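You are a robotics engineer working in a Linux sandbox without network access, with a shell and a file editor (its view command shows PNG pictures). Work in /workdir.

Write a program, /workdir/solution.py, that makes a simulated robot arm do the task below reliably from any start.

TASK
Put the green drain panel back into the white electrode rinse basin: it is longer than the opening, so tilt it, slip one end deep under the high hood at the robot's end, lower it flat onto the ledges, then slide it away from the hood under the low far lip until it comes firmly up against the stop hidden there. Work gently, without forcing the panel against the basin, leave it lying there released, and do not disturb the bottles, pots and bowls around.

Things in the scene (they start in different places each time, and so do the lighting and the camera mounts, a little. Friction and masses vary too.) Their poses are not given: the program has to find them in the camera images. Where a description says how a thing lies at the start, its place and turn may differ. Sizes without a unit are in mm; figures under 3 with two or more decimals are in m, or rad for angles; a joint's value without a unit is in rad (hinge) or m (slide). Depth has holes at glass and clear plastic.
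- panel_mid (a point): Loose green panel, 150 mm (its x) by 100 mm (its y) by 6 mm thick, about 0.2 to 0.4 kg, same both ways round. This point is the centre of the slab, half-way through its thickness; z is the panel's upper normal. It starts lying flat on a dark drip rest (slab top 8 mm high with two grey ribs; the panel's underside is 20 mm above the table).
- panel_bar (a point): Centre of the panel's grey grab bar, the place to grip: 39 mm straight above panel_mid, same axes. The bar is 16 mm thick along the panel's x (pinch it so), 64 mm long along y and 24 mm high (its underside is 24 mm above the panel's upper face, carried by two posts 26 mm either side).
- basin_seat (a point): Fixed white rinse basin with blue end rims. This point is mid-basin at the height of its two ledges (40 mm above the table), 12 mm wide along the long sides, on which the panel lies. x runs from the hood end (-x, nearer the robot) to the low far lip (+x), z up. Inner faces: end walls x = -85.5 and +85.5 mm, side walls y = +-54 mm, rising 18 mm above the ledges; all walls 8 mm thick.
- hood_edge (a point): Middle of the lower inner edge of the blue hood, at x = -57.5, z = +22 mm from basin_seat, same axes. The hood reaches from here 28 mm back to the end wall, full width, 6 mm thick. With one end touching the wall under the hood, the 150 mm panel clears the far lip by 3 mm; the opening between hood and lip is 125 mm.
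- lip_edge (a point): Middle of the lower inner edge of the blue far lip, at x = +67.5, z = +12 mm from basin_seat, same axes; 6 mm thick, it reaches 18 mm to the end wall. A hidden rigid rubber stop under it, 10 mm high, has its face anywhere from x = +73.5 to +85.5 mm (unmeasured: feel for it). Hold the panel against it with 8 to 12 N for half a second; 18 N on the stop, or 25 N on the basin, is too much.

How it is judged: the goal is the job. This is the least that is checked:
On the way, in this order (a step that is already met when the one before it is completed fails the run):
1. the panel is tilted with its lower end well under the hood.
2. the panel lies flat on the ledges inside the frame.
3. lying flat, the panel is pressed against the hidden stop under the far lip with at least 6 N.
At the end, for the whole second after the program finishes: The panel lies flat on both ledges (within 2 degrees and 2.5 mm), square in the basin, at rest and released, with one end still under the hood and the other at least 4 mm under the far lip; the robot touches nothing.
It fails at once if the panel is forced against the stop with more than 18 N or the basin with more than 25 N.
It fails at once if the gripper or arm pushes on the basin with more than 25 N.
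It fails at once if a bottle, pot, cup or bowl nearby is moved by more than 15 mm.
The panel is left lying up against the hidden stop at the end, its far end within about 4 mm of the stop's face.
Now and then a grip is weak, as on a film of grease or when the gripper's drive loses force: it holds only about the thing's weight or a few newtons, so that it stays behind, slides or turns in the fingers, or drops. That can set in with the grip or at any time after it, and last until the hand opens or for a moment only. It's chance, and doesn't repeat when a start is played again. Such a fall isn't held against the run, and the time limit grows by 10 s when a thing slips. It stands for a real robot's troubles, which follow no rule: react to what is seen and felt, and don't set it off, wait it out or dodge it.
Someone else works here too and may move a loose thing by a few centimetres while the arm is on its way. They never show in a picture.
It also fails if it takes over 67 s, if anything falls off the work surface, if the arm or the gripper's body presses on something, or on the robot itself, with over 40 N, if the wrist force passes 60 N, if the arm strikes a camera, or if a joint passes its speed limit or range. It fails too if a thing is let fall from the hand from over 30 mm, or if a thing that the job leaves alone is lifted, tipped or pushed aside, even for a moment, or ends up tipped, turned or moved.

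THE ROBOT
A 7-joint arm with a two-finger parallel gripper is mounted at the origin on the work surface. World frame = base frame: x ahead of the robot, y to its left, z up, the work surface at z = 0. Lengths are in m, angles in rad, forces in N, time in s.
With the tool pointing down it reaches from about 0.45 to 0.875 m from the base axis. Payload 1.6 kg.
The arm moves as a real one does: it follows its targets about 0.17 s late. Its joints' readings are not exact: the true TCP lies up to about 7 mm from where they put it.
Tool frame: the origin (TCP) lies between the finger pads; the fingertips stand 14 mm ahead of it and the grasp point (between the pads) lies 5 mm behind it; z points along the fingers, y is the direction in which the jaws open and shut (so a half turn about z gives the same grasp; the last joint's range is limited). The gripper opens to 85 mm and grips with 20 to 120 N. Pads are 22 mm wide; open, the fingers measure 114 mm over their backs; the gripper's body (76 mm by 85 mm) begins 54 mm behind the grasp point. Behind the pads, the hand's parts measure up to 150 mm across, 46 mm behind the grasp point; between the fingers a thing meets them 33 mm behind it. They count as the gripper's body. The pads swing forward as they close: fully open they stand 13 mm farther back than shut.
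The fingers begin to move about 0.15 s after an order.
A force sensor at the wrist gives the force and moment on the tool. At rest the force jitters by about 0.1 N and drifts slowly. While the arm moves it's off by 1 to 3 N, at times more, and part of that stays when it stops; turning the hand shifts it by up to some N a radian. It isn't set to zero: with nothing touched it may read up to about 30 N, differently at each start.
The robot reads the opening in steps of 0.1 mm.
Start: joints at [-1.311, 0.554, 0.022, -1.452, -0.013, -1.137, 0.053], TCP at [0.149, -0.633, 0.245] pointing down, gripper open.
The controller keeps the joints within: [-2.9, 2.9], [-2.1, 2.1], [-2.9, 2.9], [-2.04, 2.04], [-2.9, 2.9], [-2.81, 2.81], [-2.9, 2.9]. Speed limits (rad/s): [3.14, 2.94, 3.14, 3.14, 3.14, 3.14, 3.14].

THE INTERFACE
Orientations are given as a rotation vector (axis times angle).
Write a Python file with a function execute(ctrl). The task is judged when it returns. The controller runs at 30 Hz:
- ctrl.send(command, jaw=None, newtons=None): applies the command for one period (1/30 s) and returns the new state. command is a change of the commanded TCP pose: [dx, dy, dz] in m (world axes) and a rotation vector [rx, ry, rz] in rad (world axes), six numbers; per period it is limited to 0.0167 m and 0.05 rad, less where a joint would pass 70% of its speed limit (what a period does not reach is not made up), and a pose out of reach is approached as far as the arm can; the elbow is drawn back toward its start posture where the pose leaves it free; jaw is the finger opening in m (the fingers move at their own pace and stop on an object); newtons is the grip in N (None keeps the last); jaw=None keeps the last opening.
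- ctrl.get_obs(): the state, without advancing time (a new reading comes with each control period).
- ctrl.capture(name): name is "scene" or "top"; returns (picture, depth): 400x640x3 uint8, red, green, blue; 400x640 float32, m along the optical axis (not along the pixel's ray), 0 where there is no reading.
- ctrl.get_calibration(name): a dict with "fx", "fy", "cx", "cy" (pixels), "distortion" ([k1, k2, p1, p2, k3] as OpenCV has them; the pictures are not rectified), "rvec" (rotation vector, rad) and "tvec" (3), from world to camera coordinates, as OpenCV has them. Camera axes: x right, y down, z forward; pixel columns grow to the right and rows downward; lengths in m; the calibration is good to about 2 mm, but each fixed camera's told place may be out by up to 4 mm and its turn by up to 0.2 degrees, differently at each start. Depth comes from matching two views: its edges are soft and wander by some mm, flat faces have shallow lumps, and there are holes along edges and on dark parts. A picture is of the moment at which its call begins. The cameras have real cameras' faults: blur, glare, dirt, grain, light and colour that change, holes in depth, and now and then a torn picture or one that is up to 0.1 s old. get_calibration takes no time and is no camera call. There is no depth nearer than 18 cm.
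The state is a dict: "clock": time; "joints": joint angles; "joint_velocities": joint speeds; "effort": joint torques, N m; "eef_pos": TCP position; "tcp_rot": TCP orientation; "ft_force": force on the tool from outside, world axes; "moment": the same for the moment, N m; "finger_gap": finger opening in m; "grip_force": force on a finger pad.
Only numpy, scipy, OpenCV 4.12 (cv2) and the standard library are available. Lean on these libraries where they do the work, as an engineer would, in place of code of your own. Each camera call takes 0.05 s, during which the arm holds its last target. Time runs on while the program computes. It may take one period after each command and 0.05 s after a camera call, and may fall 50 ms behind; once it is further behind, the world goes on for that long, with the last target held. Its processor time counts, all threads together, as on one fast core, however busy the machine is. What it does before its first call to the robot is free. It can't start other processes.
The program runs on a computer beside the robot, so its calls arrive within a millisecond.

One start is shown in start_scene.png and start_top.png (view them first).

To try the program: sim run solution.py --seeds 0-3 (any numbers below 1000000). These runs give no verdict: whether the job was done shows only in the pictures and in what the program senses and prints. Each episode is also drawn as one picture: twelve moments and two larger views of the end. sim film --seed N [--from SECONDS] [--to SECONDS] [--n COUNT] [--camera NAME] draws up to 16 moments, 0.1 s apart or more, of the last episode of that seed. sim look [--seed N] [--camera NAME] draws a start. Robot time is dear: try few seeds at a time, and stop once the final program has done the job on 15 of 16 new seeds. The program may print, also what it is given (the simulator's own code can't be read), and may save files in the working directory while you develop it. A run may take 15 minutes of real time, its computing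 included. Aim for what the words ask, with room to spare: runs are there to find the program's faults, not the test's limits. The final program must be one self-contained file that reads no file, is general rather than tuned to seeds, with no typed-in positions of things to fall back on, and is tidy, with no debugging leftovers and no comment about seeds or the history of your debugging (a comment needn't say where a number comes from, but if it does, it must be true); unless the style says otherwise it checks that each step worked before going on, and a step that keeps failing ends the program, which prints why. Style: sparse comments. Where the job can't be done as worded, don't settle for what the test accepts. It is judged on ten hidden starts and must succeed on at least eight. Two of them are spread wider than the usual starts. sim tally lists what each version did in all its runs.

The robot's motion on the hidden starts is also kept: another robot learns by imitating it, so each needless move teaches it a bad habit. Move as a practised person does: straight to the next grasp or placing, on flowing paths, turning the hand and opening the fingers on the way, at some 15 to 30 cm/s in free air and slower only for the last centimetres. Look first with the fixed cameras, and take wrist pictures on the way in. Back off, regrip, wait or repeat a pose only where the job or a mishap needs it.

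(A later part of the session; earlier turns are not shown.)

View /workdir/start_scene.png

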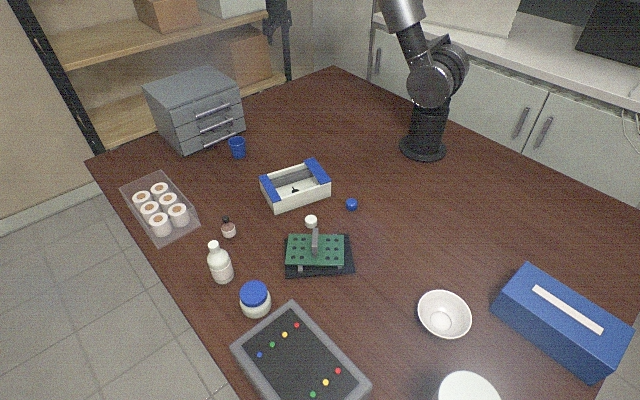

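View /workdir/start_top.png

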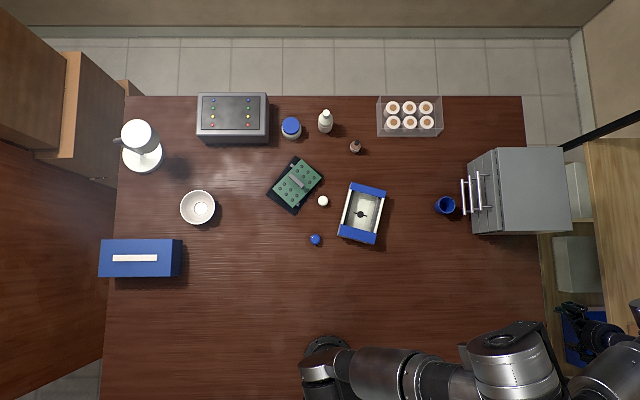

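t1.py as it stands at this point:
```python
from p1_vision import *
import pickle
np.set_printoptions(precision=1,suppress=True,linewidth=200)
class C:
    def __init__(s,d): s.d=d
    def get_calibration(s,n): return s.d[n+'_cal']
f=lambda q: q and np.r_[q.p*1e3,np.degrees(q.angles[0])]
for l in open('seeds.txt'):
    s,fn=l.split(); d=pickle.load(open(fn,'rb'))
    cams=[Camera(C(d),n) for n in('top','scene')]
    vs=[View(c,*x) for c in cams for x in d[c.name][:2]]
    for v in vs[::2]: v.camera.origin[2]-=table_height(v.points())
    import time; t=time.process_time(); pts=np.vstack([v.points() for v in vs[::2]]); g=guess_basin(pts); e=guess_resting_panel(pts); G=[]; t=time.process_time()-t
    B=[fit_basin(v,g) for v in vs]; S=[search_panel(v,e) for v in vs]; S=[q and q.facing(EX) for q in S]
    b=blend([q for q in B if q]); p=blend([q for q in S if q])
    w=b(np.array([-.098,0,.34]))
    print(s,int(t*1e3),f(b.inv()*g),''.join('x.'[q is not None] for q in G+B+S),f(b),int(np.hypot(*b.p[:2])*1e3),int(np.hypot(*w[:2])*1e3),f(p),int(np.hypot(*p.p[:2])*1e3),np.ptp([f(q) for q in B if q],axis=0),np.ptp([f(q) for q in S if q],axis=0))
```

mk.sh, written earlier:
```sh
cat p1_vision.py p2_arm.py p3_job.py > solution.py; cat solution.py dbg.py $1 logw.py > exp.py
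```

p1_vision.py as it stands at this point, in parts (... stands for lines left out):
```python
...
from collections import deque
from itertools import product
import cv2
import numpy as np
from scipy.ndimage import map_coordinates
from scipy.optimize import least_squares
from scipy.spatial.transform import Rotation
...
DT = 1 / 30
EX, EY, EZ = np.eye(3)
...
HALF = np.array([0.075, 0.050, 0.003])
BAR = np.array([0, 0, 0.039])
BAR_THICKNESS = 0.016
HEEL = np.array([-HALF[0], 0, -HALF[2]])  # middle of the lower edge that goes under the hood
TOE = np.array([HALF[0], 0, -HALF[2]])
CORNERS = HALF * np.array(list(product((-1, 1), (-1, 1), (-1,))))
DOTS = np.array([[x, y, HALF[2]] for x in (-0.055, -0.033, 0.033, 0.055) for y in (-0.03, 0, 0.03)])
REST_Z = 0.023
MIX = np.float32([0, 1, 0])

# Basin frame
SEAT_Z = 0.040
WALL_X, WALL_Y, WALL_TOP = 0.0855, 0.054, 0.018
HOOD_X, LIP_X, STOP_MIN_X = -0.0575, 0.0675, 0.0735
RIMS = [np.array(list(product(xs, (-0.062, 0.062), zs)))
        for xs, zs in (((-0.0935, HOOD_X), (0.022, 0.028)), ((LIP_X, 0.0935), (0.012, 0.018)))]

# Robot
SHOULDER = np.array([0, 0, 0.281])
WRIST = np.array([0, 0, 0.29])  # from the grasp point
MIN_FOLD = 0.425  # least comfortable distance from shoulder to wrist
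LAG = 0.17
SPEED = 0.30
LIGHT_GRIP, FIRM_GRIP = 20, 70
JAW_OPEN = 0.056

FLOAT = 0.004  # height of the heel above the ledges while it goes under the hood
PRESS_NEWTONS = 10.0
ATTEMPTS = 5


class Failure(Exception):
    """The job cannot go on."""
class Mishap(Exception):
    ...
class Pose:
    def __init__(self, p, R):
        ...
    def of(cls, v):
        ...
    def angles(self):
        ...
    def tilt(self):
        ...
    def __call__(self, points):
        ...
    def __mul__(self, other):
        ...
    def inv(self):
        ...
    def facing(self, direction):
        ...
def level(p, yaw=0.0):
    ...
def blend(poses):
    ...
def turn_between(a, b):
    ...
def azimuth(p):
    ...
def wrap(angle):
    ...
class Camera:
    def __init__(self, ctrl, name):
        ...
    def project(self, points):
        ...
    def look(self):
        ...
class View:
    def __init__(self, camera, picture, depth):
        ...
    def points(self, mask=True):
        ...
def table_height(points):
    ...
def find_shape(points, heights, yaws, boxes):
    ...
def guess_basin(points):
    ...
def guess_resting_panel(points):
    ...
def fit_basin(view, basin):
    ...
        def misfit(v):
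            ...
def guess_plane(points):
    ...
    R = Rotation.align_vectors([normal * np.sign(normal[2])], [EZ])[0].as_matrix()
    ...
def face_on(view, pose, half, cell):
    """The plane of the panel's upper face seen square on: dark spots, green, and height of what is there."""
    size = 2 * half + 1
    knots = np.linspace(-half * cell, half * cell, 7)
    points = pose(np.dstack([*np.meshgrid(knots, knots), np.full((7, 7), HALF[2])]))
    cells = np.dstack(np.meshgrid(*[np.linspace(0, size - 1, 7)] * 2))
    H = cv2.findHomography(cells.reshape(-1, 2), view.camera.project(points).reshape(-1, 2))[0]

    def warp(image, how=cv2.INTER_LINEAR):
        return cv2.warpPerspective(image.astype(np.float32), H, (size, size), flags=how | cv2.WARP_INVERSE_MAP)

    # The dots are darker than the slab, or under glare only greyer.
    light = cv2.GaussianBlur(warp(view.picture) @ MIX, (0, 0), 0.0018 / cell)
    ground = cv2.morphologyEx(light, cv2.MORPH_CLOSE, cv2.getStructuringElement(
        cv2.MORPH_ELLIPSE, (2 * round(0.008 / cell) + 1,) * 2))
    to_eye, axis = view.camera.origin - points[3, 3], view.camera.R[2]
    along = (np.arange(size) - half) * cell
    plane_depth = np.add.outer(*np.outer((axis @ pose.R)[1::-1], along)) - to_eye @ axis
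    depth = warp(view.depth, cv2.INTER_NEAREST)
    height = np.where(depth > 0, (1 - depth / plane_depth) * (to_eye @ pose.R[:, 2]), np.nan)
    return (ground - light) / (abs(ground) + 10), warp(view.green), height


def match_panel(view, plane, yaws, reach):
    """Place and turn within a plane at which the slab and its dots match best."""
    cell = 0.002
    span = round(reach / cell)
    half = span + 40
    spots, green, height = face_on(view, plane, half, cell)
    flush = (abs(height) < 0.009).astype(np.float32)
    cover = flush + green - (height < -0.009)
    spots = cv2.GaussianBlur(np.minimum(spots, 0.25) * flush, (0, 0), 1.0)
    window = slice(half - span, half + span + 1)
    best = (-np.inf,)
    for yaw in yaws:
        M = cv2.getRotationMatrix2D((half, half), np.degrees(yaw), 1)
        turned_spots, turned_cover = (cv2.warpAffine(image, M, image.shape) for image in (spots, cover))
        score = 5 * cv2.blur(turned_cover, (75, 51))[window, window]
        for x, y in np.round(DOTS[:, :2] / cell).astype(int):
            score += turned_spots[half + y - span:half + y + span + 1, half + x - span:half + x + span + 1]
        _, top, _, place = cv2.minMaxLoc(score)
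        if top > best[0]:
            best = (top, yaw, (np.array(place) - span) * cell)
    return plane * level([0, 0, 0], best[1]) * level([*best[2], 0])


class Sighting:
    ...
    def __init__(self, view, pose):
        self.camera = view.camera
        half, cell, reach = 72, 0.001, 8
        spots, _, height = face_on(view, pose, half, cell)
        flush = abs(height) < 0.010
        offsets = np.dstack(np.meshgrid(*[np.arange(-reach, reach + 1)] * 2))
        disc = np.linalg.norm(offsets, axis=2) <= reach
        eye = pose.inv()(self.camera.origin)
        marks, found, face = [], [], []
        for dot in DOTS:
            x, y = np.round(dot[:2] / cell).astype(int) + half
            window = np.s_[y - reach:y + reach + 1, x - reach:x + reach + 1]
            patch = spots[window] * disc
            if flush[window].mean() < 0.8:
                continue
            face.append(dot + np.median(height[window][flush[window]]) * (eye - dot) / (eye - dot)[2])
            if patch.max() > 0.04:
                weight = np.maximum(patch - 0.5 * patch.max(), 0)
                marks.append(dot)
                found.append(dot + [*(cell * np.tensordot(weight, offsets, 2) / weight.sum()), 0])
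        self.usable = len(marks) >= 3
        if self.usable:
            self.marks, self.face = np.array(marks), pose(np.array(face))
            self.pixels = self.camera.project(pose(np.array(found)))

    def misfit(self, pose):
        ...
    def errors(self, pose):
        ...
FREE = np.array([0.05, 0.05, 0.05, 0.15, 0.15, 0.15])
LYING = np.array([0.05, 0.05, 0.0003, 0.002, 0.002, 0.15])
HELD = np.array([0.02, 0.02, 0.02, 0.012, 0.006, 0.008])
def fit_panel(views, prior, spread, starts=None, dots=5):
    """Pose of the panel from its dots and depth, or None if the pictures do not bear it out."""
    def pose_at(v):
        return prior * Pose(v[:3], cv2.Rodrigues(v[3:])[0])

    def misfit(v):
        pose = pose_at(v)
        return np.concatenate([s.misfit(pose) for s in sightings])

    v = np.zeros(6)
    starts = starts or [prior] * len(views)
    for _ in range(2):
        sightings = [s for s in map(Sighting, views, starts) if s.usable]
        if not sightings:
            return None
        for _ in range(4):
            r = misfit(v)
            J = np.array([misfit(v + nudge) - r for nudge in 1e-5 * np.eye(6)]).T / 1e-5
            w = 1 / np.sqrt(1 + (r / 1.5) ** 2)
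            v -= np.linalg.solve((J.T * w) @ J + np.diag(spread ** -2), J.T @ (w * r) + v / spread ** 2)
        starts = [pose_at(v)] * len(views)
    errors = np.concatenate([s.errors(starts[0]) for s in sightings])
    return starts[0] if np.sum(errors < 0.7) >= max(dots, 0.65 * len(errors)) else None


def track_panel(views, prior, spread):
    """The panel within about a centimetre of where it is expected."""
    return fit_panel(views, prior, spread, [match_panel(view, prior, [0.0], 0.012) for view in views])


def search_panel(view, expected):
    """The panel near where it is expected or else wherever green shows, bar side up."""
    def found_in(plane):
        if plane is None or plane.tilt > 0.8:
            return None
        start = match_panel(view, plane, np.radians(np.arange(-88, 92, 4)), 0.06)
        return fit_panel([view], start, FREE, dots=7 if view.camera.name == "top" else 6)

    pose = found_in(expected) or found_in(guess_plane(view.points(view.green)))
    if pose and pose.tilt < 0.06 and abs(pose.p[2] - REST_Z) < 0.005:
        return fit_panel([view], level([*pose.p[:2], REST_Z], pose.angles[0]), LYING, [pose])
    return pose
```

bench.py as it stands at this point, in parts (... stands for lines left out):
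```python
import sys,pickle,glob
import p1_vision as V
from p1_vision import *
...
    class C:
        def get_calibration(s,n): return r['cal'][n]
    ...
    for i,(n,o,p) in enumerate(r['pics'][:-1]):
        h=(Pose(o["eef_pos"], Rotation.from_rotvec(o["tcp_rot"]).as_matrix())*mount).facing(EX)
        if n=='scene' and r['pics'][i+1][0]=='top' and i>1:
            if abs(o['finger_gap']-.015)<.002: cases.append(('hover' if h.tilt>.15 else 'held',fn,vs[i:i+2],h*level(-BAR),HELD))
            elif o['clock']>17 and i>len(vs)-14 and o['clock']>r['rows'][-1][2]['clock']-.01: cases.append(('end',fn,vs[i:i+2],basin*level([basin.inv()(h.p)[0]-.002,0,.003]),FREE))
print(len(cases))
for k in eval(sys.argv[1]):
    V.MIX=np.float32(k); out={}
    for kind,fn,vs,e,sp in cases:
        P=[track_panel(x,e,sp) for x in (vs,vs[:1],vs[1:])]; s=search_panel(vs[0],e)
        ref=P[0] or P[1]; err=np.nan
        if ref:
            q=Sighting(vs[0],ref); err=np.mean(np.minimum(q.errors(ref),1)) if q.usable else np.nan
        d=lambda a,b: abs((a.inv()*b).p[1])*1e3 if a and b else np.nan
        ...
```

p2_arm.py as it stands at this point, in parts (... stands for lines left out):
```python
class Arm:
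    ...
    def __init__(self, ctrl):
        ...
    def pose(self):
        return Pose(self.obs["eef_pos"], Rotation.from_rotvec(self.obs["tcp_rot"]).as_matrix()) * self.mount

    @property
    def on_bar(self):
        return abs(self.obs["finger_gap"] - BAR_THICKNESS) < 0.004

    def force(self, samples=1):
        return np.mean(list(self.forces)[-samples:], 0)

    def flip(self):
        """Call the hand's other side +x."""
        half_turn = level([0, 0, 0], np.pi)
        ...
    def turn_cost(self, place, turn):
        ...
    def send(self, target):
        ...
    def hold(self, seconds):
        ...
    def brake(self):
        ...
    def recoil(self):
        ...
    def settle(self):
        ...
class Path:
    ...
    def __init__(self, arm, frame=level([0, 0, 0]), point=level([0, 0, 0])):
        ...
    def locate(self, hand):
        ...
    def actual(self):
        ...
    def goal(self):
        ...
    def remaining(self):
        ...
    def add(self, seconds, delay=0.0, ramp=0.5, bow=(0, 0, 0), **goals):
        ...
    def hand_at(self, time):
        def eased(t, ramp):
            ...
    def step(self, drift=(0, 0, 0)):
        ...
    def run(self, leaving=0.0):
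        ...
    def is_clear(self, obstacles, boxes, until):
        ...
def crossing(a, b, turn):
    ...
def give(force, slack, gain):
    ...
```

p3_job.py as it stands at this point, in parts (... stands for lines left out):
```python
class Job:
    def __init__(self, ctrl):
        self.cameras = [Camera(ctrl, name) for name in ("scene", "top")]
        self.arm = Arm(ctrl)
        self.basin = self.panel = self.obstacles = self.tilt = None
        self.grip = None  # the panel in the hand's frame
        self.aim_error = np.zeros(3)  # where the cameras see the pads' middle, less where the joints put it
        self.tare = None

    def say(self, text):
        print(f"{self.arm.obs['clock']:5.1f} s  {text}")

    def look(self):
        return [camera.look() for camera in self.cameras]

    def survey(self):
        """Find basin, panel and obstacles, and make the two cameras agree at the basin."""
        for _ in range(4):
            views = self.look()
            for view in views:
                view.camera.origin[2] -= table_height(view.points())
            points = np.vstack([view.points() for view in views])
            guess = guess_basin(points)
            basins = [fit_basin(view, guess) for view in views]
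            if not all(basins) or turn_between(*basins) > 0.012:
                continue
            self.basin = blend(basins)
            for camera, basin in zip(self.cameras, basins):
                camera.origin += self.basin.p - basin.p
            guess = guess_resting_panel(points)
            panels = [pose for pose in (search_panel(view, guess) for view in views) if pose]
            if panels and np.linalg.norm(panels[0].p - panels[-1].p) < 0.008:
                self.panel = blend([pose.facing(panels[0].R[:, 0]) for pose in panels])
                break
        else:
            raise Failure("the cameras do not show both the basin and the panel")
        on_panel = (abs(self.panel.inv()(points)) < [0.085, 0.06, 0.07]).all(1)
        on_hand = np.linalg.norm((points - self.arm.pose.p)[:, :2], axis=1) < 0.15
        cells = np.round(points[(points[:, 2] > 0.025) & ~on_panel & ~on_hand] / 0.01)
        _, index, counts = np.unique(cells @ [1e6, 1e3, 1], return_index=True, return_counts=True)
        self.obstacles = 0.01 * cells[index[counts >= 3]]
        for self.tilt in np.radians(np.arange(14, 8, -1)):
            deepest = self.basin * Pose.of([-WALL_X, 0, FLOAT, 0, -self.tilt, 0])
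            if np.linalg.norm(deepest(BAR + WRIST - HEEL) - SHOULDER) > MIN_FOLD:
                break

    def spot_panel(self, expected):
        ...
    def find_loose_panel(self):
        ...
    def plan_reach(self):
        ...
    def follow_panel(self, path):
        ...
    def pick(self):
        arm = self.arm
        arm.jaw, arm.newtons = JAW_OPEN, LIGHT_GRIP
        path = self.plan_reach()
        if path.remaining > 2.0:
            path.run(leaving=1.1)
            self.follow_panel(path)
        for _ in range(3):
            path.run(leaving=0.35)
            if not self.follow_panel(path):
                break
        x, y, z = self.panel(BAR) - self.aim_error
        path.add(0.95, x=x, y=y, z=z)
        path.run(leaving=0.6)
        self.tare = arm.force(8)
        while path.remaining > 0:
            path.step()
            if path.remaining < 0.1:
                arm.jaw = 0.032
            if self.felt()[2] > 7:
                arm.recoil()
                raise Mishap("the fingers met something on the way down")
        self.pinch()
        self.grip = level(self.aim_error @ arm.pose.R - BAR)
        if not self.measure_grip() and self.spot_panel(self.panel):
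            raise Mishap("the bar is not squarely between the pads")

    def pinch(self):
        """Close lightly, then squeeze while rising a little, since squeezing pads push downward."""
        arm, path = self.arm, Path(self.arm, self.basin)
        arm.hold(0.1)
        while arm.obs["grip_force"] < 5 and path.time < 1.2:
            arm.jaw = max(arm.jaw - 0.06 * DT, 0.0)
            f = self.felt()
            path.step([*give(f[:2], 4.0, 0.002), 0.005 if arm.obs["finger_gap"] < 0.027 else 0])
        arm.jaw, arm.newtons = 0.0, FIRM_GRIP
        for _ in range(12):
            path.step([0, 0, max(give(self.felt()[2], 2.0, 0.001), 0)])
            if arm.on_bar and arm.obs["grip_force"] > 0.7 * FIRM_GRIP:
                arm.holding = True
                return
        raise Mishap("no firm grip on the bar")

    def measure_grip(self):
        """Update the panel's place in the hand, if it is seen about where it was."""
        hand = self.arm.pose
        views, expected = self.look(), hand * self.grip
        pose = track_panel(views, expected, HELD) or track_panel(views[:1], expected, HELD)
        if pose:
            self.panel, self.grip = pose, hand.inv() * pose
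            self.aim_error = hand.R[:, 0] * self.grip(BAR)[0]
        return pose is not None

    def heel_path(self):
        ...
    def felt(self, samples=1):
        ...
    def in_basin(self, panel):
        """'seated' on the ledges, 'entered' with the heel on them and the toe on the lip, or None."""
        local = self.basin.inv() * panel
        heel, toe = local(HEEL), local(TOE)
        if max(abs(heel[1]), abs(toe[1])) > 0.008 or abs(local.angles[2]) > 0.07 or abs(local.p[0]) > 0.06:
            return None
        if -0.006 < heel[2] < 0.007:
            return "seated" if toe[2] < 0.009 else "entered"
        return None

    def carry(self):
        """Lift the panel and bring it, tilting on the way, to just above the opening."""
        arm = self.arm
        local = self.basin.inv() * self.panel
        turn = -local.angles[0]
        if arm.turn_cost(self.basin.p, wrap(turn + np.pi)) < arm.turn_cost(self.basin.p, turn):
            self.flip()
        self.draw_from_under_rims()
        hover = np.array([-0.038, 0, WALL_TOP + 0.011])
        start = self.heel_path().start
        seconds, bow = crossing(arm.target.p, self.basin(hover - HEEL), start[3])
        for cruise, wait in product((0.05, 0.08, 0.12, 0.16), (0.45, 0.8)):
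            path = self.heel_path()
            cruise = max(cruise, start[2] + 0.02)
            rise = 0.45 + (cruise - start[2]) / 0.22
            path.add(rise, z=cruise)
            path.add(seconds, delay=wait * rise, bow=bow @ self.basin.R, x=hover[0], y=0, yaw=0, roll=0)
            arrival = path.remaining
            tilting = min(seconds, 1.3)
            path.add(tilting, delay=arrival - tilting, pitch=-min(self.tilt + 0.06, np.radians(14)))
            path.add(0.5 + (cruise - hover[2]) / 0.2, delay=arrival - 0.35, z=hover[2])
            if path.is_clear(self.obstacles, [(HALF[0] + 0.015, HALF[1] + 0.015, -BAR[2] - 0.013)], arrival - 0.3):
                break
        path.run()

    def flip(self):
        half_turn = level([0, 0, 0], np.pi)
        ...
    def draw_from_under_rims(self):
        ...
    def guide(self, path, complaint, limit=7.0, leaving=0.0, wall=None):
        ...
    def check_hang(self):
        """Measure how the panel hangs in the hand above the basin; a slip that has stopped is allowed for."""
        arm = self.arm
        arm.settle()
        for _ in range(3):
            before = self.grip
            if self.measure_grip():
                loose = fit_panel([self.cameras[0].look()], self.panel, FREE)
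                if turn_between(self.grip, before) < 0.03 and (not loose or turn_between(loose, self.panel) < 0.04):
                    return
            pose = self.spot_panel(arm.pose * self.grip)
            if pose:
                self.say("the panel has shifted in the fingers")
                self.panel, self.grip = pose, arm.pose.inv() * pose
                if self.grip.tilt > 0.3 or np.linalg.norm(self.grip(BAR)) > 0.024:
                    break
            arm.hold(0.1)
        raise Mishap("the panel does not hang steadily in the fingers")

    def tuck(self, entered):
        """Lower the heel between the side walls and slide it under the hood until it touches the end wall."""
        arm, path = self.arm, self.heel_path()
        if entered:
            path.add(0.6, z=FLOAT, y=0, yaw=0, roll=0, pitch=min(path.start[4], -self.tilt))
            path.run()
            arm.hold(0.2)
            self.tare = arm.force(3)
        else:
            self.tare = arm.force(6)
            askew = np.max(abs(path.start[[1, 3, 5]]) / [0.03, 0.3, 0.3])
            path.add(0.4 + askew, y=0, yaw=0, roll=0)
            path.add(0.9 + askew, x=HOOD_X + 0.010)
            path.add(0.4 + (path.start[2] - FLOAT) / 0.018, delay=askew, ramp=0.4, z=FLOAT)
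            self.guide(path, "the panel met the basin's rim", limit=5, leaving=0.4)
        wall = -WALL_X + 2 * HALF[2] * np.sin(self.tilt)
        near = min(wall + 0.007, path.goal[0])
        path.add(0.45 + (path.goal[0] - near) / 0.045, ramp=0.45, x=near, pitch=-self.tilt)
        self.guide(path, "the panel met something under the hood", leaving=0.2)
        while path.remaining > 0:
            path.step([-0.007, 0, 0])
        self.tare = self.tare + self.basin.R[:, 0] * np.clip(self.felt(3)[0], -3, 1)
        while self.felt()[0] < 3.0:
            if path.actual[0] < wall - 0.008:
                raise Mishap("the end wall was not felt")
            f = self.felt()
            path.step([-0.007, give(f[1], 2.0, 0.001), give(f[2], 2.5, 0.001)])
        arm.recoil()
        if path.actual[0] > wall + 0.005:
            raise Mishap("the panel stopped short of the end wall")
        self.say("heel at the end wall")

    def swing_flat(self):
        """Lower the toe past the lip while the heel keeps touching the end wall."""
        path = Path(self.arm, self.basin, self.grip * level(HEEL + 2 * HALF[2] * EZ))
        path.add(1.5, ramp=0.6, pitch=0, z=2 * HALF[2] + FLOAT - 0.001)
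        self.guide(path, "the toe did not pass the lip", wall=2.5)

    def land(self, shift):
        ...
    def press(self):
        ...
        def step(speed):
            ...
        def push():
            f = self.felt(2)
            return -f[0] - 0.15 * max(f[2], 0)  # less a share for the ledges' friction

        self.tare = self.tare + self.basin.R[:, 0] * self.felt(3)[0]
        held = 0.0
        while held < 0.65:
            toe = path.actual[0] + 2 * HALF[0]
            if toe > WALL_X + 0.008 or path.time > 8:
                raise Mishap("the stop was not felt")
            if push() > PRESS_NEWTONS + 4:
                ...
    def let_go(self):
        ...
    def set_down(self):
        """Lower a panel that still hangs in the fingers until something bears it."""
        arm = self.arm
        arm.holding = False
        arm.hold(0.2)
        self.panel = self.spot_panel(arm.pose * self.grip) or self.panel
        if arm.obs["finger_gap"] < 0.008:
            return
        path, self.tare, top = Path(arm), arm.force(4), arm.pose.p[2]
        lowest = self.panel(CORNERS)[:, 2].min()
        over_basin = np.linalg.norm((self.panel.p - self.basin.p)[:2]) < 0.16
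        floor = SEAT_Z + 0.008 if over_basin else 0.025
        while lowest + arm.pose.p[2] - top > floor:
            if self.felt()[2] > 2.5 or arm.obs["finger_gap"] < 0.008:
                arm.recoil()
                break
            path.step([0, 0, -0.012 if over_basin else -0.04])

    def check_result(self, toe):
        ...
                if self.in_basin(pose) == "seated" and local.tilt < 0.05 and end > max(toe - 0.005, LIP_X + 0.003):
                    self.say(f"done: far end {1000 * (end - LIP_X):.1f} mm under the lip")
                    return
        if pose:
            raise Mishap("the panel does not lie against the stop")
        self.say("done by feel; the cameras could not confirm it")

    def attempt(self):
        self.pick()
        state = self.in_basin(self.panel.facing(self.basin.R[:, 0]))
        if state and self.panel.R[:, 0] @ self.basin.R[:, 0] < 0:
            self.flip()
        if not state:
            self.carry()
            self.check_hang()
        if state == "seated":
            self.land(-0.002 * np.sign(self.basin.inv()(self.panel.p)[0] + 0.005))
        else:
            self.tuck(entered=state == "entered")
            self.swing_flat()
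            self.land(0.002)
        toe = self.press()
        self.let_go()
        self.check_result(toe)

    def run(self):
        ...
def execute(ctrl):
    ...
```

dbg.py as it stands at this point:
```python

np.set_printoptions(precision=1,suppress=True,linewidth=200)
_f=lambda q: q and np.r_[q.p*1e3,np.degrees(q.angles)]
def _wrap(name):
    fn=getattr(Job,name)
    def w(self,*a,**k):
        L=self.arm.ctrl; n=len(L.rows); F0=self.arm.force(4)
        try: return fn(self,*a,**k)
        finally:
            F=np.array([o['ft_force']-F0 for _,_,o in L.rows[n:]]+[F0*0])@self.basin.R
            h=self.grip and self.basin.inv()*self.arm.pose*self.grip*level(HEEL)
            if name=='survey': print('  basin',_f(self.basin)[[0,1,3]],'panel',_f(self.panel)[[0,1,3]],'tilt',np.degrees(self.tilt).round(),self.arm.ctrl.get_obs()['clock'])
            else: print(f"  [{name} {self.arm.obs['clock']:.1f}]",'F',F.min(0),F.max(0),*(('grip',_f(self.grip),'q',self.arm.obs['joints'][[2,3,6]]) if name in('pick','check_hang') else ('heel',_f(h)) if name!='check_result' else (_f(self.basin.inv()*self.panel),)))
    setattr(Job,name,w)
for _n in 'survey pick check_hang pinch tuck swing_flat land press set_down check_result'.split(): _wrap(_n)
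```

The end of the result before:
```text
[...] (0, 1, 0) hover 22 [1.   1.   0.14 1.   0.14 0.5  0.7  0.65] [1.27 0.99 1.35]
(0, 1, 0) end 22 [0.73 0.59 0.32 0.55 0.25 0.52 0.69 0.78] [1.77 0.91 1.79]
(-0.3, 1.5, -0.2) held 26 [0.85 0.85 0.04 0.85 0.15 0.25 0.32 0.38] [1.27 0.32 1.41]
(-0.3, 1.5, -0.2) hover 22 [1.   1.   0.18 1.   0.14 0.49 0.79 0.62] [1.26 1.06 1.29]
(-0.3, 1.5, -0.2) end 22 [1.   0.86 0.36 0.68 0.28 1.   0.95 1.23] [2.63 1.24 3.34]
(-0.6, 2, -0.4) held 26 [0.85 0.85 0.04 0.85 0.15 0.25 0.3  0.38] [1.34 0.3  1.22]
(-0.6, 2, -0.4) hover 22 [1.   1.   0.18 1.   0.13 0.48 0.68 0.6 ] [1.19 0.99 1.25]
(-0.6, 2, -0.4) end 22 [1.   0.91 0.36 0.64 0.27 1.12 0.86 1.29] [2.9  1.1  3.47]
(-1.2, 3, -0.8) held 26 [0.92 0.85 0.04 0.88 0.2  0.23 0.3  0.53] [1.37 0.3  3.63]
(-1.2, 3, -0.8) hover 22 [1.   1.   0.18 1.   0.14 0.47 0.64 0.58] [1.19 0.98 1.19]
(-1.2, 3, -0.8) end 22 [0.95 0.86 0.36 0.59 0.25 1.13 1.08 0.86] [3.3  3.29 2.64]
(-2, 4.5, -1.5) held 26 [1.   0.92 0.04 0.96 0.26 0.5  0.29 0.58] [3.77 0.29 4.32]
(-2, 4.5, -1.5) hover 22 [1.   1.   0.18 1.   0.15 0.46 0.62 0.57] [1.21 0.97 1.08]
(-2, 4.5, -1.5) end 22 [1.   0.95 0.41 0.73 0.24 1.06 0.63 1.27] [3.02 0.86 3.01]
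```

```bash
cd /workdir; cat >> bench.py <<'E'
T=[]
for kind,fn,vs,e,sp in cases:
    if track_panel(vs[:1],e,sp) and search_panel(vs[0],e): continue
    v=vs[0]; m=match_panel(v,e,[0.],.012); sp_,g,h=face_on(v,m,80,.001); q=Sighting(v,m)
    print(kind,fn,(e.inv()*m).p*1e3,q.usable and q.errors(m))
    u,w=v.camera.project(e.p).astype(int)
    T.append(np.vstack([cv2.resize(v.picture[w-35:w+35,u-35:u+35,::-1],(240,240)),cv2.resize(cv2.applyColorMap(np.clip(sp_*700,0,255).astype(np.uint8),cv2.COLORMAP_TURBO),(240,240)),cv2.resize(cv2.applyColorMap(np.clip(128+np.nan_to_num(h,nan=-1)*6000,0,255).astype(np.uint8),cv2.COLORMAP_TURBO),(240,240))]))
T+=[T[0]*0]*(-len(T)%7)
cv2.imwrite('z.png',np.vstack([np.hstack(T[i:i+7]) for i in range(0,len(T),7)]))
E
OMP_NUM_THREADS=1 python3 bench.py "[(-.9,2.5,-.6)]"
```

View /workdir/z.png

```text
70
(-0.9, 2.5, -0.6) held 26 [0.88 0.85 0.04 0.85 0.18 0.24 0.31 0.39] [1.34 0.31 1.5 ]
(-0.9, 2.5, -0.6) hover 22 [1.   1.   0.23 1.   0.14 0.47 0.83 0.58] [1.17 1.52 1.22]
(-0.9, 2.5, -0.6) end 22 [1.   0.86 0.36 0.59 0.27 1.07 1.13 1.02] [3.04 3.45 2.49]
end data/r_082602.pkl [-0.  2.  0.] [0.31 0.29 0.35 0.33 1.06]
end data/r_401826.pkl [-12.   0.   0.] [1.13 1.2  1.32 0.74 0.83 1.51 1.44 0.48 0.45 0.55]
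end data/r_483439.pkl [0. 2. 0.] [2.04 2.06 2.08 0.9  1.03 0.81 0.77 0.56 0.78 0.57 0.54 0.73]
end data/r_689298.pkl [-2.  2.  0.] [1.64 0.9  0.63 1.   0.83 1.16 0.2  1.14]
held data/r_739280.pkl [2. 6. 0.] [1.31 0.41 1.41 0.77 1.29 1.81 0.32 0.53 1.28 0.41 0.64 0.07]
held data/r_739280.pkl [2. 6. 0.] [1.3  0.37 1.28 0.76 1.1  1.8  0.28 0.59 1.26 0.38 0.64 0.11]
held data/r_739280.pkl [-10.  12.   0.] [2.61 2.41 0.19 2.7 ]
held data/r_739280.pkl [-8. 12.  0.] [0.97 0.43 0.81 0.38 0.78]
end data/r_739280.pkl [0. 2. 0.] [0.96 0.56 0.14 0.33 0.2  0.36 0.49]
end data/r_739280.pkl [-0.  2.  0.] [0.83 0.65 0.06 0.23 0.46 0.22 0.46]
end data/r_739280.pkl [-0.  2.  0.] [0.8  0.81 0.08 0.19 0.67 0.17 0.57]
end data/r_739280.pkl [0. 2. 0.] [0.85 0.85 0.07 0.19 0.64 0.14 0.62]
end data/r_739280.pkl [0. 2. 0.] [0.94 0.67 0.06 0.22 0.51 0.13 0.61]
end data/r_739280.pkl [0. 2. 0.] [0.92 0.65 0.12 0.23 0.44 0.09 0.66]
```

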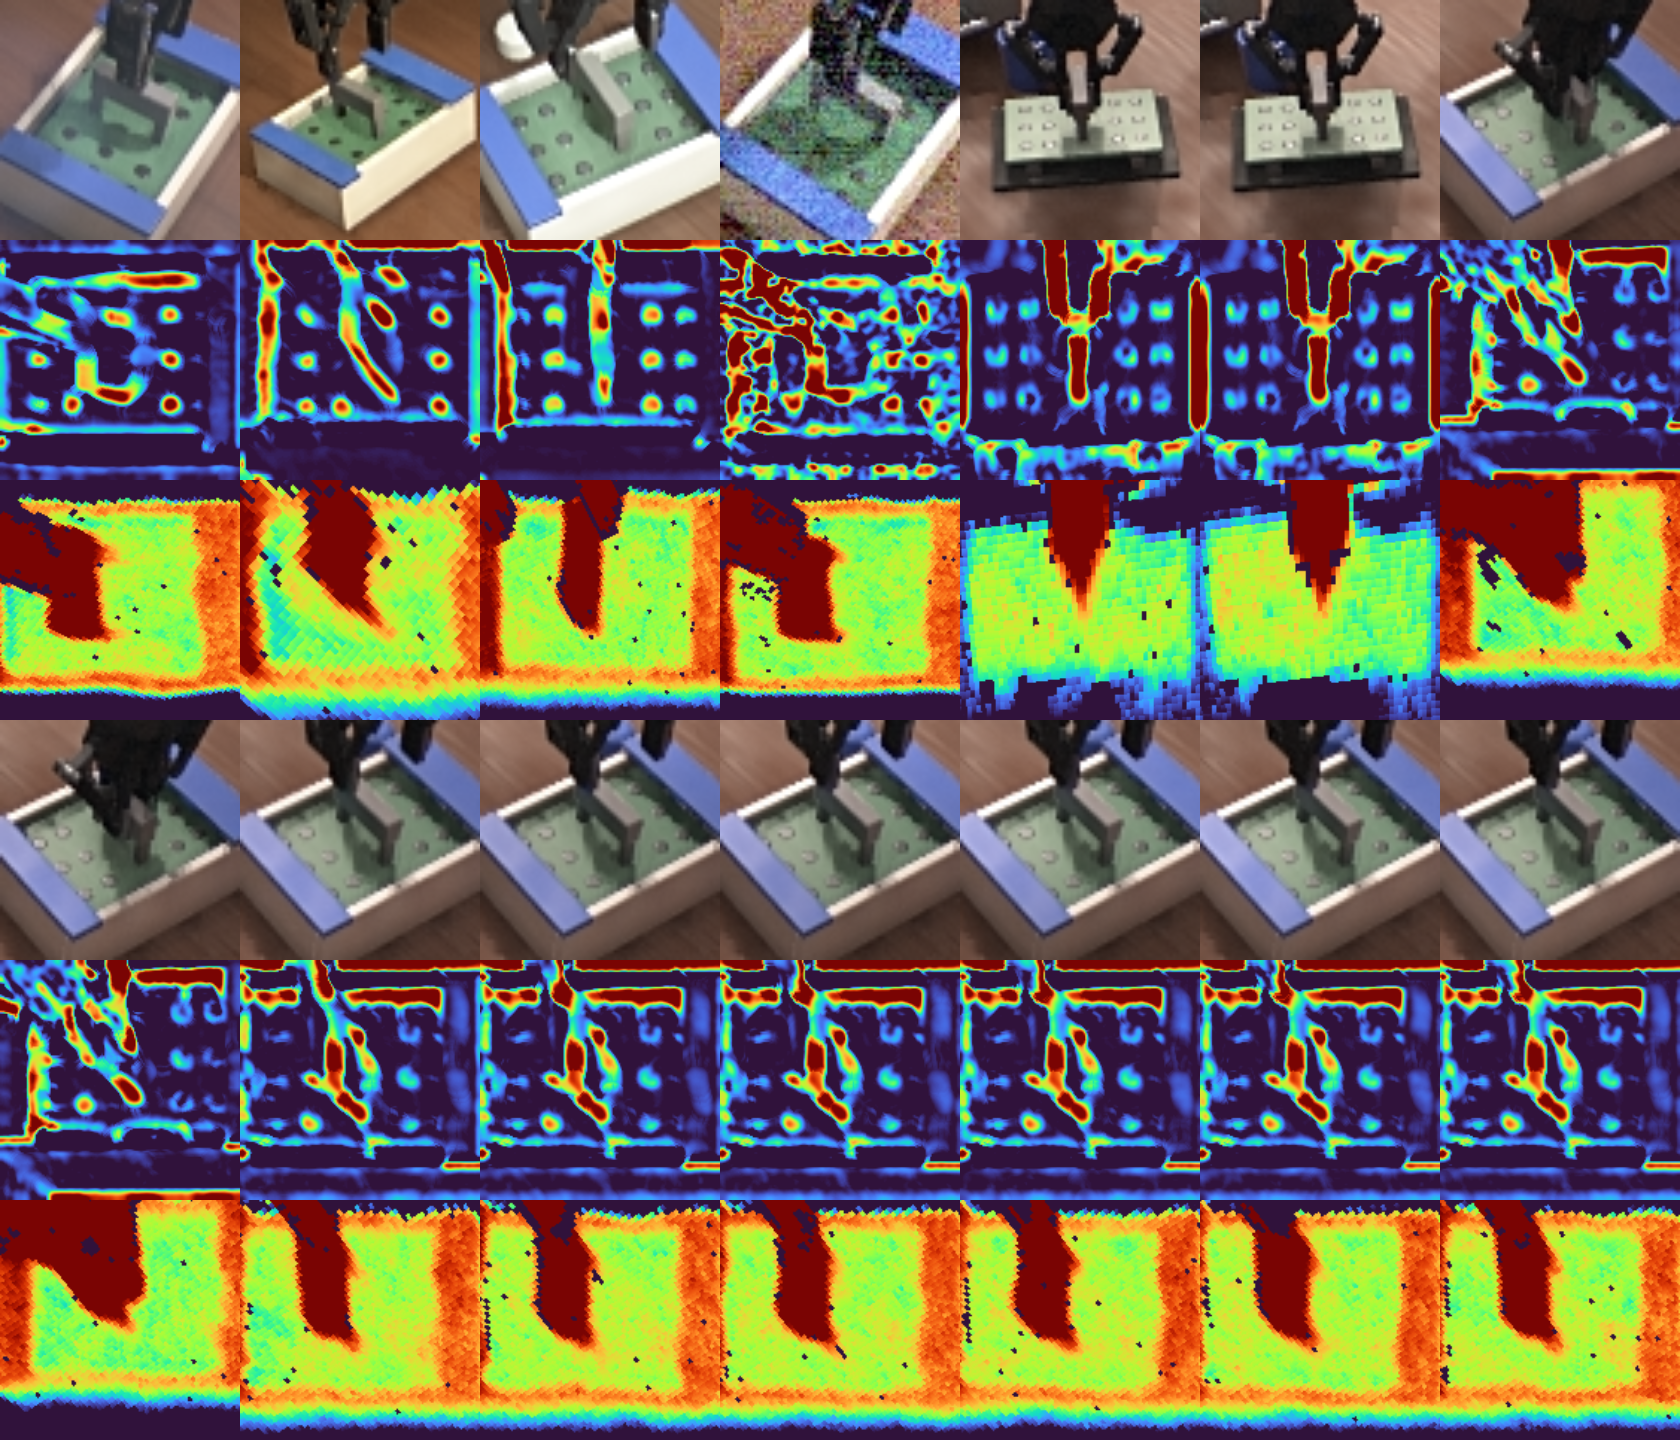

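```bash
cd /workdir; python3 - <<'E'
s=open('p1_vision.py').read()
s=s.replace('''    return (ground - light) / (abs(ground) + 10), warp(view.green), height''','''    spots = (ground - light) / (abs(ground) + 10)
    line = np.ones((1, 2 * round(0.014 / cell) + 1), np.uint8)
    spots -= np.maximum(*(cv2.morphologyEx(spots, cv2.MORPH_OPEN, kernel) for kernel in (line, line.T)))
    return cv2.GaussianBlur(np.minimum(spots, CAP), (0, 0), SM / cell), warp(view.green), height''')
s=s.replace("spots = cv2.GaussianBlur(np.minimum(spots, 0.25) * flush, (0, 0), 1.0)","spots = np.minimum(spots, 0.2) * flush")
s=s.replace("MIX = np.float32([0, 1, 0])","MIX = np.float32([-.9,2.5,-.6]); SM=.002; CAP=.3; TH=.5; RATIO=.65")
s=s.replace("patch - 0.5 * patch.max()","patch - TH * patch.max()").replace("0.65 * len(errors)","RATIO * len(errors)").replace("patch.max() > 0.04","patch.max() > 0.03")
open('p1_vision.py','w').write(s)
b=open('bench.py').read()
b=b[:b.index("T=[]")].replace("V.MIX=np.float32(k)","V.MIX=np.float32([-.6*k[0],1+k[0],-.4*k[0]]); V.SM,V.CAP,V.TH=k[1:]")
open('bench.py','w').write(b)
E
OMP_NUM_THREADS=1 python3 bench.py "[(1,.0015,.3,.5),(1,.0025,.3,.5),(1.5,.002,.3,.5),(1.5,.0025,.3,.35),(1.5,.003,.3,.5),(1.5,.0025,.15,.5),(2.5,.0025,.3,.5)]"
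```

```text
70
(1, 0.0015, 0.3, 0.5) held 26 [0.92 0.92 0.04 0.92 0.17 0.22 0.33 0.43] [1.31 0.33 1.85]
(1, 0.0015, 0.3, 0.5) hover 22 [1.   1.   0.23 1.   0.13 0.45 0.59 0.58] [1.12 0.97 1.01]
(1, 0.0015, 0.3, 0.5) end 22 [0.95 0.91 0.41 0.86 0.26 1.25 0.75 1.43] [3.16 0.99 3.32]
(1, 0.0025, 0.3, 0.5) held 26 [1.   0.92 0.04 0.88 0.22 0.21 0.3  0.37] [1.33 0.3  1.05]
(1, 0.0025, 0.3, 0.5) hover 22 [1.   1.   0.27 1.   0.14 0.44 0.7  0.56] [1.11 1.35 0.98]
(1, 0.0025, 0.3, 0.5) end 22 [0.95 0.91 0.41 0.73 0.24 1.2  0.72 1.33] [3.01 0.93 3.27]
(1.5, 0.002, 0.3, 0.5) held 26 [0.96 0.92 0.04 0.92 0.19 0.19 0.31 0.44] [1.36 0.31 1.83]
(1.5, 0.002, 0.3, 0.5) hover 22 [1.   1.   0.23 1.   0.14 0.44 0.57 0.55] [1.1  0.95 0.99]
(1.5, 0.002, 0.3, 0.5) end 22 [0.95 0.91 0.41 0.77 0.23 1.17 1.01 1.39] [3.33 3.65 3.  ]
(1.5, 0.0025, 0.3, 0.35) held 26 [1.   1.   0.04 1.   0.2  0.46 0.29 0.44] [3.57 0.29 1.58]
(1.5, 0.0025, 0.3, 0.35) hover 22 [1.   1.   0.23 1.   0.14 0.43 0.57 0.54] [1.12 0.94 0.99]
(1.5, 0.0025, 0.3, 0.35) end 22 [0.95 0.91 0.41 0.82 0.22 1.13 1.02 1.45] [3.18 3.45 2.89]
(1.5, 0.003, 0.3, 0.5) held 26 [0.96 1.   0.04 1.   0.21 0.46 0.3  0.42] [3.58 0.3  1.43]
(1.5, 0.003, 0.3, 0.5) hover 22 [1.   1.   0.23 1.   0.15 0.43 0.56 0.55] [1.09 0.93 1.01]
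(1.5, 0.003, 0.3, 0.5) end 22 [0.95 0.91 0.41 0.73 0.24 1.23 0.72 1.28] [3.24 0.96 2.77]
(1.5, 0.0025, 0.15, 0.5) held 26 [1.   1.   0.04 0.92 0.22 0.46 0.3  0.45] [3.66 0.3  2.86]
(1.5, 0.0025, 0.15, 0.5) hover 22 [1.   1.   0.23 1.   0.16 0.41 0.52 0.55] [1.15 0.89 1.  ]
(1.5, 0.0025, 0.15, 0.5) end 22 [0.95 0.91 0.41 0.77 0.24 1.14 1.02 1.49] [3.25 3.58 2.92]
(2.5, 0.0025, 0.3, 0.5) held 26 [1.   1.   0.04 1.   0.22 0.43 0.3  0.48] [3.61 0.3  3.3 ]
(2.5, 0.0025, 0.3, 0.5) hover 22 [1.   1.   0.23 1.   0.15 0.44 0.57 0.56] [1.13 0.92 1.09]
(2.5, 0.0025, 0.3, 0.5) end 22 [0.95 0.91 0.41 0.82 0.23 1.13 0.93 1.49] [3.29 3.18 3.21]
```

```bash
cd /workdir; python3 - <<'E'
def sub(s,a,b):
    assert a in s,a
    return s.replace(a,b)
s=open('p1_vision.py').read()
s=sub(s,"MIX = np.float32([-.9,2.5,-.6]); SM=.002; CAP=.3; TH=.5; RATIO=.65\n","")
s=sub(s,"@ MIX","@ np.float32([-0.9, 2.5, -0.6])").replace("CAP","0.3").replace("SM /","0.0025 /").replace("TH * patch","0.35 * patch").replace("RATIO","0.65")
s=sub(s,"    line = np.ones(","    # Long dark streaks are shadows and edges.\n    line = np.ones(")
s=s[:s.index("    if pose and pose.tilt < 0.06")]+'''    for height in (HALF[2], REST_Z, SEAT_Z + HALF[2]):
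        if pose and pose.tilt < 0.07 and abs(pose.p[2] - height) < 0.005:
            return fit_panel([view], level([*pose.p[:2], height], pose.angles[0]), LYING, [pose]) or pose
    return pose
'''
s=s[:s.index("def track_panel")]+'''def track_panel(views, prior, spread):
    """The panel within about a centimetre of where it is expected, from all views or else from one."""
    starts = [match_panel(view, prior, [0.0], 0.012) for view in views]
    pose = fit_panel(views, prior, spread, starts)
    for view, start in zip(views, starts):
        pose = pose or fit_panel([view], prior, spread, [start])
    return pose


'''+s[s.index("def search_panel"):]
s=sub(s,"MIN_FOLD = 0.425","MIN_FOLD = 0.413")
s=sub(s,"FLOAT = 0.004","MAX_TILT, MIN_TILT = np.radians([14, 10])\nHOVER = np.array([-0.038, 0, 0.048])  # the heel, ready to go in\nFLOAT = 0.004")
open('p1_vision.py','w').write(s)

s=open('p2_arm.py').read()
s=sub(s,'''    def force(self''','''    @property
    def firm(self):
        return self.on_bar and self.obs["grip_force"] > 0.6 * FIRM_GRIP

    def force(self''')
open('p2_arm.py','w').write(s)

s=open('p3_job.py').read()
s=sub(s,"np.radians(np.arange(14, 8, -1))","np.linspace(MAX_TILT, MIN_TILT, 9)")
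s=sub(s,'''        if not self.measure_grip() and self.spot_panel(self.panel):
            raise Mishap("the bar is not squarely between the pads")
''','''        self.measure_grip()
        if self.grip.tilt > 0.1 or np.linalg.norm(self.grip(BAR)) > 0.015:
            self.grip = None
            raise Mishap("the bar is not squarely between the pads")
''')
s=sub(s,'arm.on_bar and arm.obs["grip_force"] > 0.7 * FIRM_GRIP','arm.firm')
s=sub(s,'''"""Update the panel's place in the hand, if it is seen about where it was."""''','''"""Update the panel's place in the hand. Returns whether it was seen."""''')
s=sub(s,'''        views, expected = self.look(), hand * self.grip
        pose = track_panel(views, expected, HELD) or track_panel(views[:1], expected, HELD)
''','''        expected = hand * self.grip
        pose = track_panel(self.look(), expected, HELD) or self.spot_panel(expected)
''')
s=sub(s,"abs(local.angles[2]) > 0.07","abs(local.angles[2]) > 0.09")
a=s.index("        hover = np.array"); b=s.index("    def flip")
s=s[:a]+'''        start = self.heel_path().start
        seconds, bow = crossing(arm.target.p, self.basin(HOVER - HEEL), start[3])
        tilting = min(seconds, 1.3)
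        for extra, wait in product((0, 0.03, 0.07, 0.11), (0.45, 0.8)):
            path = self.heel_path()
            cruise = max(HOVER[2] + extra, start[2] + 0.02)
            rise = 0.45 + (cruise - start[2]) / 0.22
            path.add(rise, z=cruise)
            path.add(seconds, delay=wait * rise, bow=bow @ self.basin.R, x=HOVER[0], y=0, yaw=0, roll=0)
            arrival = path.remaining
            path.add(tilting, delay=arrival - tilting, pitch=-self.entry_tilt)
            if cruise > HOVER[2]:
                path.add(0.5 + (cruise - HOVER[2]) / 0.2, delay=arrival - 0.4, z=HOVER[2])
            if path.is_clear(self.obstacles, [(HALF[0] + 0.015, HALF[1] + 0.015, -BAR[2] - 0.013)], arrival - 0.3):
                break
        path.run()

'''+s[b:]
s=sub(s,'''    def say(self''','''    @property
    def entry_tilt(self):
        return min(self.tilt + 0.06, MAX_TILT)

    def say(self''')
a=s.index("    def guide"); b=s.index("    def swing_flat")
s=s[:a]+'''    def feel_step(self, path, complaint, limit=7.0, speed=0.0):
        """One period inside the basin, yielding sideways and upward to light touches."""
        f = self.felt()
        if np.max(abs(f)) > limit:
            self.arm.recoil()
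            raise Mishap(complaint)
        path.step([speed, give(f[1], 2.0, 0.001), give(f[2], 2.5, 0.001)])

    def guide(self, path, complaint, limit=7.0, leaving=0.0):
        while path.remaining > leaving:
            self.feel_step(path, complaint, limit)

    def check_hang(self):
        """Measure how the panel hangs in the hand above the basin; a slip that has stopped is allowed for."""
        arm = self.arm
        arm.settle()
        slack, misses = np.array([0.015, 0.010, 0.005]), 0
        for _ in range(6):
            before = self.grip
            if not self.measure_grip():
                misses += 1
                if misses % 2 == 0:  # another tilt throws the glare elsewhere
                    path = self.heel_path()
                    path.add(0.6, pitch=path.start[4] + 0.08)
                    path.run()
                    arm.hold(0.2)
            elif self.grip.tilt > 0.35 or np.linalg.norm(self.grip(BAR)) > 0.026:
                break
            elif turn_between(self.grip, before) < 0.03 and all(abs(self.grip.p - before.p) < slack):
                return
            else:
                self.say("the panel has shifted in the fingers")
                slack = np.full(3, 0.002)
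                arm.hold(0.15)
        raise Mishap("the panel is not seen to hang steadily in the fingers")

    def enter(self):
        """Bring the heel down between the side walls, just ahead of the hood."""
        path = self.heel_path()
        self.tare = self.arm.force(6)
        above = WALL_TOP + 0.008
        askew = np.max(abs(path.start[1:] - [0, HOVER[2], 0, -self.entry_tilt, 0]) / [0.08, 0.08, 0.4, 0.4, 0.4])
        path.add(0.6 + askew, x=HOOD_X + 0.012, y=0, z=above, yaw=0, pitch=-self.entry_tilt, roll=0)
        path.add(0.4 + (above - FLOAT) / 0.02, delay=0.3 + askew, ramp=0.4, z=FLOAT)
        self.guide(path, "the panel met the basin's rim", limit=5, leaving=0.4)
        return path

    def raise_entered(self):
        """Take up a panel whose heel already lies between the side walls."""
        path = self.heel_path()
        path.add(0.6, z=FLOAT, y=0, yaw=0, roll=0, pitch=min(path.start[4], -self.tilt))
        self.guide(path, "the panel is caught in the basin", limit=16)
        self.arm.hold(0.2)
        self.tare = self.arm.force(3)
        return path

    def tuck(self, path):
        """Slide the heel under the hood until it touches the end wall."""
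        complaint = "the panel met something under the hood"
        wall = -WALL_X + 2 * HALF[2] * np.sin(self.tilt)
        near = min(wall + 0.006, path.goal[0])
        path.add(0.45 + (path.goal[0] - near) / 0.045, ramp=0.45, x=near, pitch=-self.tilt)
        self.guide(path, complaint, leaving=0.2)
        while path.remaining > 0:
            self.feel_step(path, complaint, speed=-0.008)
        self.tare = self.tare + self.basin.R[:, 0] * np.clip(self.felt(3)[0], -3, 1)
        while self.felt()[0] < 3.0:
            if path.hand_at(path.time) is None:
                pass
            if path.goal[0] < wall - 0.010:
                raise Mishap("the end wall was not felt")
            self.feel_step(path, complaint, limit=10, speed=-0.008)
        self.arm.recoil()
        if path.actual[0] > wall + 0.0035:
            raise Mishap("the panel stopped short of the end wall")
        self.say("heel at the end wall")

'''.replace('''            if path.hand_at(path.time) is None:
                pass
''','')+s[b:]
s=sub(s,'''        self.guide(path, "the toe did not pass the lip", wall=2.5)
''','''        while path.remaining > 0:
            speed = np.clip(0.0008 * (self.felt()[0] - 2.5), -0.002, 0.004)
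            self.feel_step(path, "the toe did not pass the lip", limit=10, speed=speed)
''')
s=sub(s,'''            if push() > PRESS''','''            if not arm.firm:
                raise Mishap("the grip is too weak to push with")
            if push() > PRESS''')
a=s.index("        path, self.tare, top"); b=s.index("    def attempt")
s=s[:a]+'''        path, self.tare = Path(arm), arm.force(4)
        hang = arm.pose.p[2] - self.panel(CORNERS)[:, 2].min()
        below = np.linalg.norm((self.obstacles - self.panel.p)[:, :2], axis=1) < 0.1
        highest = np.max(self.obstacles[below, 2], initial=REST_Z)
        floor = 0.008 + (SEAT_Z if np.linalg.norm((self.panel.p - self.basin.p)[:2]) < 0.1 else 0)
        while arm.target.p[2] - hang > floor and arm.obs["finger_gap"] > 0.008:
            near = arm.target.p[2] - hang < highest + 0.004
            if self.felt()[2] > (2.5 if near else 5):
                arm.recoil()
                break
            path.step([0, 0, -0.007 if near else -0.03])

    def check_result(self, toe):
        seated = self.basin * level([toe - HALF[0], 0, HALF[2]])
        seen = False
        for _ in range(3):
            pose = track_panel(self.look(), seated, FREE) or self.spot_panel(seated)
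            if pose:
                self.panel, seen = pose, True
                end = self.basin.inv()(pose(TOE))[0]
                if self.in_basin(pose) == "seated" and end > max(toe - 0.004, LIP_X + 0.003):
                    return self.say(f"done: far end {1000 * (end - LIP_X):.1f} mm under the lip")
        if seen:
            raise Mishap("the panel does not lie against the stop")
        self.say("done by feel; the cameras could not confirm it")

'''+s[b:]
a=s.index("        if not state:\n"); b=s.index("            self.swing_flat()")
s=s[:a]+'''        if state == "seated":
            self.land(-0.002 * np.sign(self.basin.inv()(self.panel.p)[0] + 0.005))
        else:
            if state != "entered":
                self.carry()
                self.check_hang()
            self.tuck(self.raise_entered() if state == "entered" else self.enter())
'''+s[b:]
open('p3_job.py','w').write(s)
E
sed -i "s/pinch tuck swing/enter tuck swing/" dbg.py
OMP_NUM_THREADS=1 python3 t1.py | awk '{print $0}' | grep -c ' \.\.\.\.\.\.\.\. '
cat >> inj.py <<'E'
def _skew(dy):
    fn=Job.check_hang; st=[]
    def w(self):
        fn(self)
        if not st: st.append(1); self.grip=self.grip*level([0,dy,0])
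    Job.check_hang=w
E
cat > t.sh <<'E'
(cat inj.py; echo "$2") > i_$1.py; sh mk.sh i_$1.py; cp exp.py exp_$1.py; echo "== $2"; sim run exp_$1.py --seeds $1 | grep -v "drawn\|^1 run"
E
sh t.sh 48 "_skew(.007)"; sh t.sh 50 "_inject('carry',1.45,'drop')"; sh t.sh 35 "WEAKJAW=.01598;_inject('carry',1.2,'weak')"
```

```text
40
== _skew(.007)
seed 48: ran (27.7 s, 0.27 s of it while the program computed)
  peaks (forces smoothed over 0.04 s; joint_speed as a share of its limit): {'wrist_N': 10.58, 'joint_speed': 0.51}
  printed:
    /workdir/data/r_402539.pkl
      basin [407.1 235.4  -4.1] panel [ 631.7 -112.1   45. ] tilt 13.0 0.3667
      [pick 4.8] F [-1.6 -1.6 -1.4] [2.  1.6 1.6] grip [ -4.1  -0.7 -40.7  -0.    0.   -0.3] q [ 0.1 -1.6  0.7]
      [check_hang 7.3] F [ 0. -1.  0.] [1.6 0.  0.7] grip [  0.1   4.4 -41.6   0.1   0.2   0.6] q [-0.6 -2.   2.1]
      [enter 8.8] F [-0.7 -0.4 -0.8] [ 0.8  3.  12.9] heel [-45.3   0.2  14.    0.  -14.1  -0.1]
      8.8 s  the panel met the basin's rim
      [set_down 9.5] F [-1.4 -2.  -4.3] [0.1 2.1 8.1] heel [-45.8  -0.2  14.    0.1 -14.   -0.1]
      [pick 13.1] F [-2.1 -0.5 -0.8] [ 0.8  0.8 10.5] grip [  2.   -1.7 -40.3   0.1  -0.   -0.2] q [-0.6 -1.9  1.7]
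      [check_hang 14.5] F [ 0.  -0.1 -0.5] [0.5 0.4 0.1] grip [  0.7  -1.9 -40.8   0.1   0.2  -0.2] q [-0.7 -2.   1.8]
      [enter 16.1] F [-0.6 -0.6 -0.3] [1.1 0.3 1.1] heel [-45.7  -0.1  10.2  -0.  -14.   -0.1]
     18.2 s  heel at the end wall
      [tuck 18.2] F [-0.3 -0.6 -0.3] [4.  0.8 0.7] heel [-85.3  -0.2   3.5  -0.  -13.2  -0.1]
      [swing_flat 19.7] F [-3.2 -1.8 -0.6] [2.3 0.9 1.2] heel [-86.9  -0.3   2.3  -0.   -0.4  -0.1]
     21.5 s  flat on the ledges
      [land 21.5] F [-0.7 -0.4 -0.3] [1.1 0.2 1.9] heel [-85.3   0.   -0.7  -0.   -0.1  -0. ]
     25.0 s  held against the stop with 9.8 N
      [press 25.2] F [-10.2  -2.3  -1. ] [0.2 0.6 5.6] heel [-65.8  -0.1  -0.8   0.   -0.1  -0.1]
     26.3 s  done: far end 17.7 mm under the lip
      [check_result 26.3] F [0. 0. 0.] [0. 0. 0.] [10.2 -0.1  2.   0.1  0.4 -0.6]
== _inject('carry',1.45,'drop')
seed 50: ran (24.49 s, 0.28 s of it while the program computed)
  peaks (forces smoothed over 0.04 s; joint_speed as a share of its limit): {'wrist_N': 14.3, 'joint_speed': 0.31}
  printed:
    /workdir/data/r_993122.pkl
      basin [486.3 132.5  -4.5] panel [ 487.8 -282.4  150. ] tilt 14.0 0.375
      [pick 4.0] F [-1.9 -1.1 -1.3] [ 2.5  2.  14.1] grip [ -0.9   0.  -41.    0.   -0.2  -0.6] q [-0.1 -1.8  1.6]
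      6.2 s  the bar slipped in the fingers
      [set_down 6.4] F [-1.  -0.2 -0.9] [0.5 1.  0.3] heel [-39.4 -11.5  50.6  -1.5 -12.3   0. ]
      [pick 10.0] F [-0.8 -1.1 -0.7] [3.7 1.3 8. ] grip [ -1.2  -0.6 -41.4   0.3   0.1   0.2] q [-0.3 -1.9  2. ]
      [check_hang 11.6] F [-0.1 -0.8 -0.8] [0.6 0.  0.1] grip [ -2.4  -1.9 -41.2   0.2   0.1  -0.6] q [-0.3 -2.   2. ]
      [enter 13.1] F [-0.8 -0.4 -0.5] [0.4 0.8 0.6] heel [-45.8   0.7  10.3   0.  -14.    0.1]
     15.3 s  heel at the end wall
      [tuck 15.3] F [-0.3 -0.6 -0.7] [4.7 1.  0.6] heel [-84.9   0.6   3.6   0.  -14.2   0. ]
      [swing_flat 16.8] F [-2.6 -1.7 -0.5] [1.9 0.3 1.1] heel [-86.6   0.5   2.3  -0.   -0.3   0. ]
     18.1 s  flat on the ledges
      [land 18.1] F [-1.5 -0.2  0. ] [0.2 0.2 2. ] heel [-84.4   0.7   0.3   0.   -0.    0.1]
     21.8 s  held against the stop with 9.8 N
      [press 22.0] F [-10.6  -1.6  -0.4] [0.2 0.4 8.3] heel [-68.3   0.7   0.4   0.   -0.1   0. ]
     23.1 s  done: far end 14.7 mm under the lip
      [check_result 23.1] F [0. 0. 0.] [0. 0. 0.] [ 7.2  2.5  1.7  0.3 -0.3  1.8]
== WEAKJAW=.01598;_inject('carry',1.2,'weak')
seed 35: stopped at 11.12 s: the force at the wrist passed 60 N (11.12 s, 0.23 s of it while the program computed)
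  peaks (forces smoothed over 0.04 s; joint_speed as a share of its limit): {'wrist_N': 67.76, 'joint_speed': 0.54}
  printed:
    /workdir/data/r_200701.pkl
      basin [ 407.  -225.6   15.3] panel [635.5 122.1   6.6] tilt 14.0 0.3333
      [pick 5.4] F [-2.  -1.8 -2.2] [1.6 1.4 1.5] grip [ -2.3  -0.9 -40.3   0.2   0.3  -0.2] q [ 0.1 -1.6  1.7]
      [check_hang 8.0] F [0. 0. 0.] [1.1 1.  0.6] grip [  62.9  115.4 -165.4  -11.1   13.5   -2.3] q [-0.3 -2.   0.3]
      8.0 s  the panel is not seen to hang steadily in the fingers
      [set_down 8.3] F [-0.3 -0.1 -0.4] [0.  0.1 0. ] heel [ 49.5 127.6 -40.7 -11.    0.    0. ]
      [pick 11.1] F [-1.5 -0.9 -1.1] [1.8 2.4 6.1] grip None q [-0.3 -2.   1. ]
```

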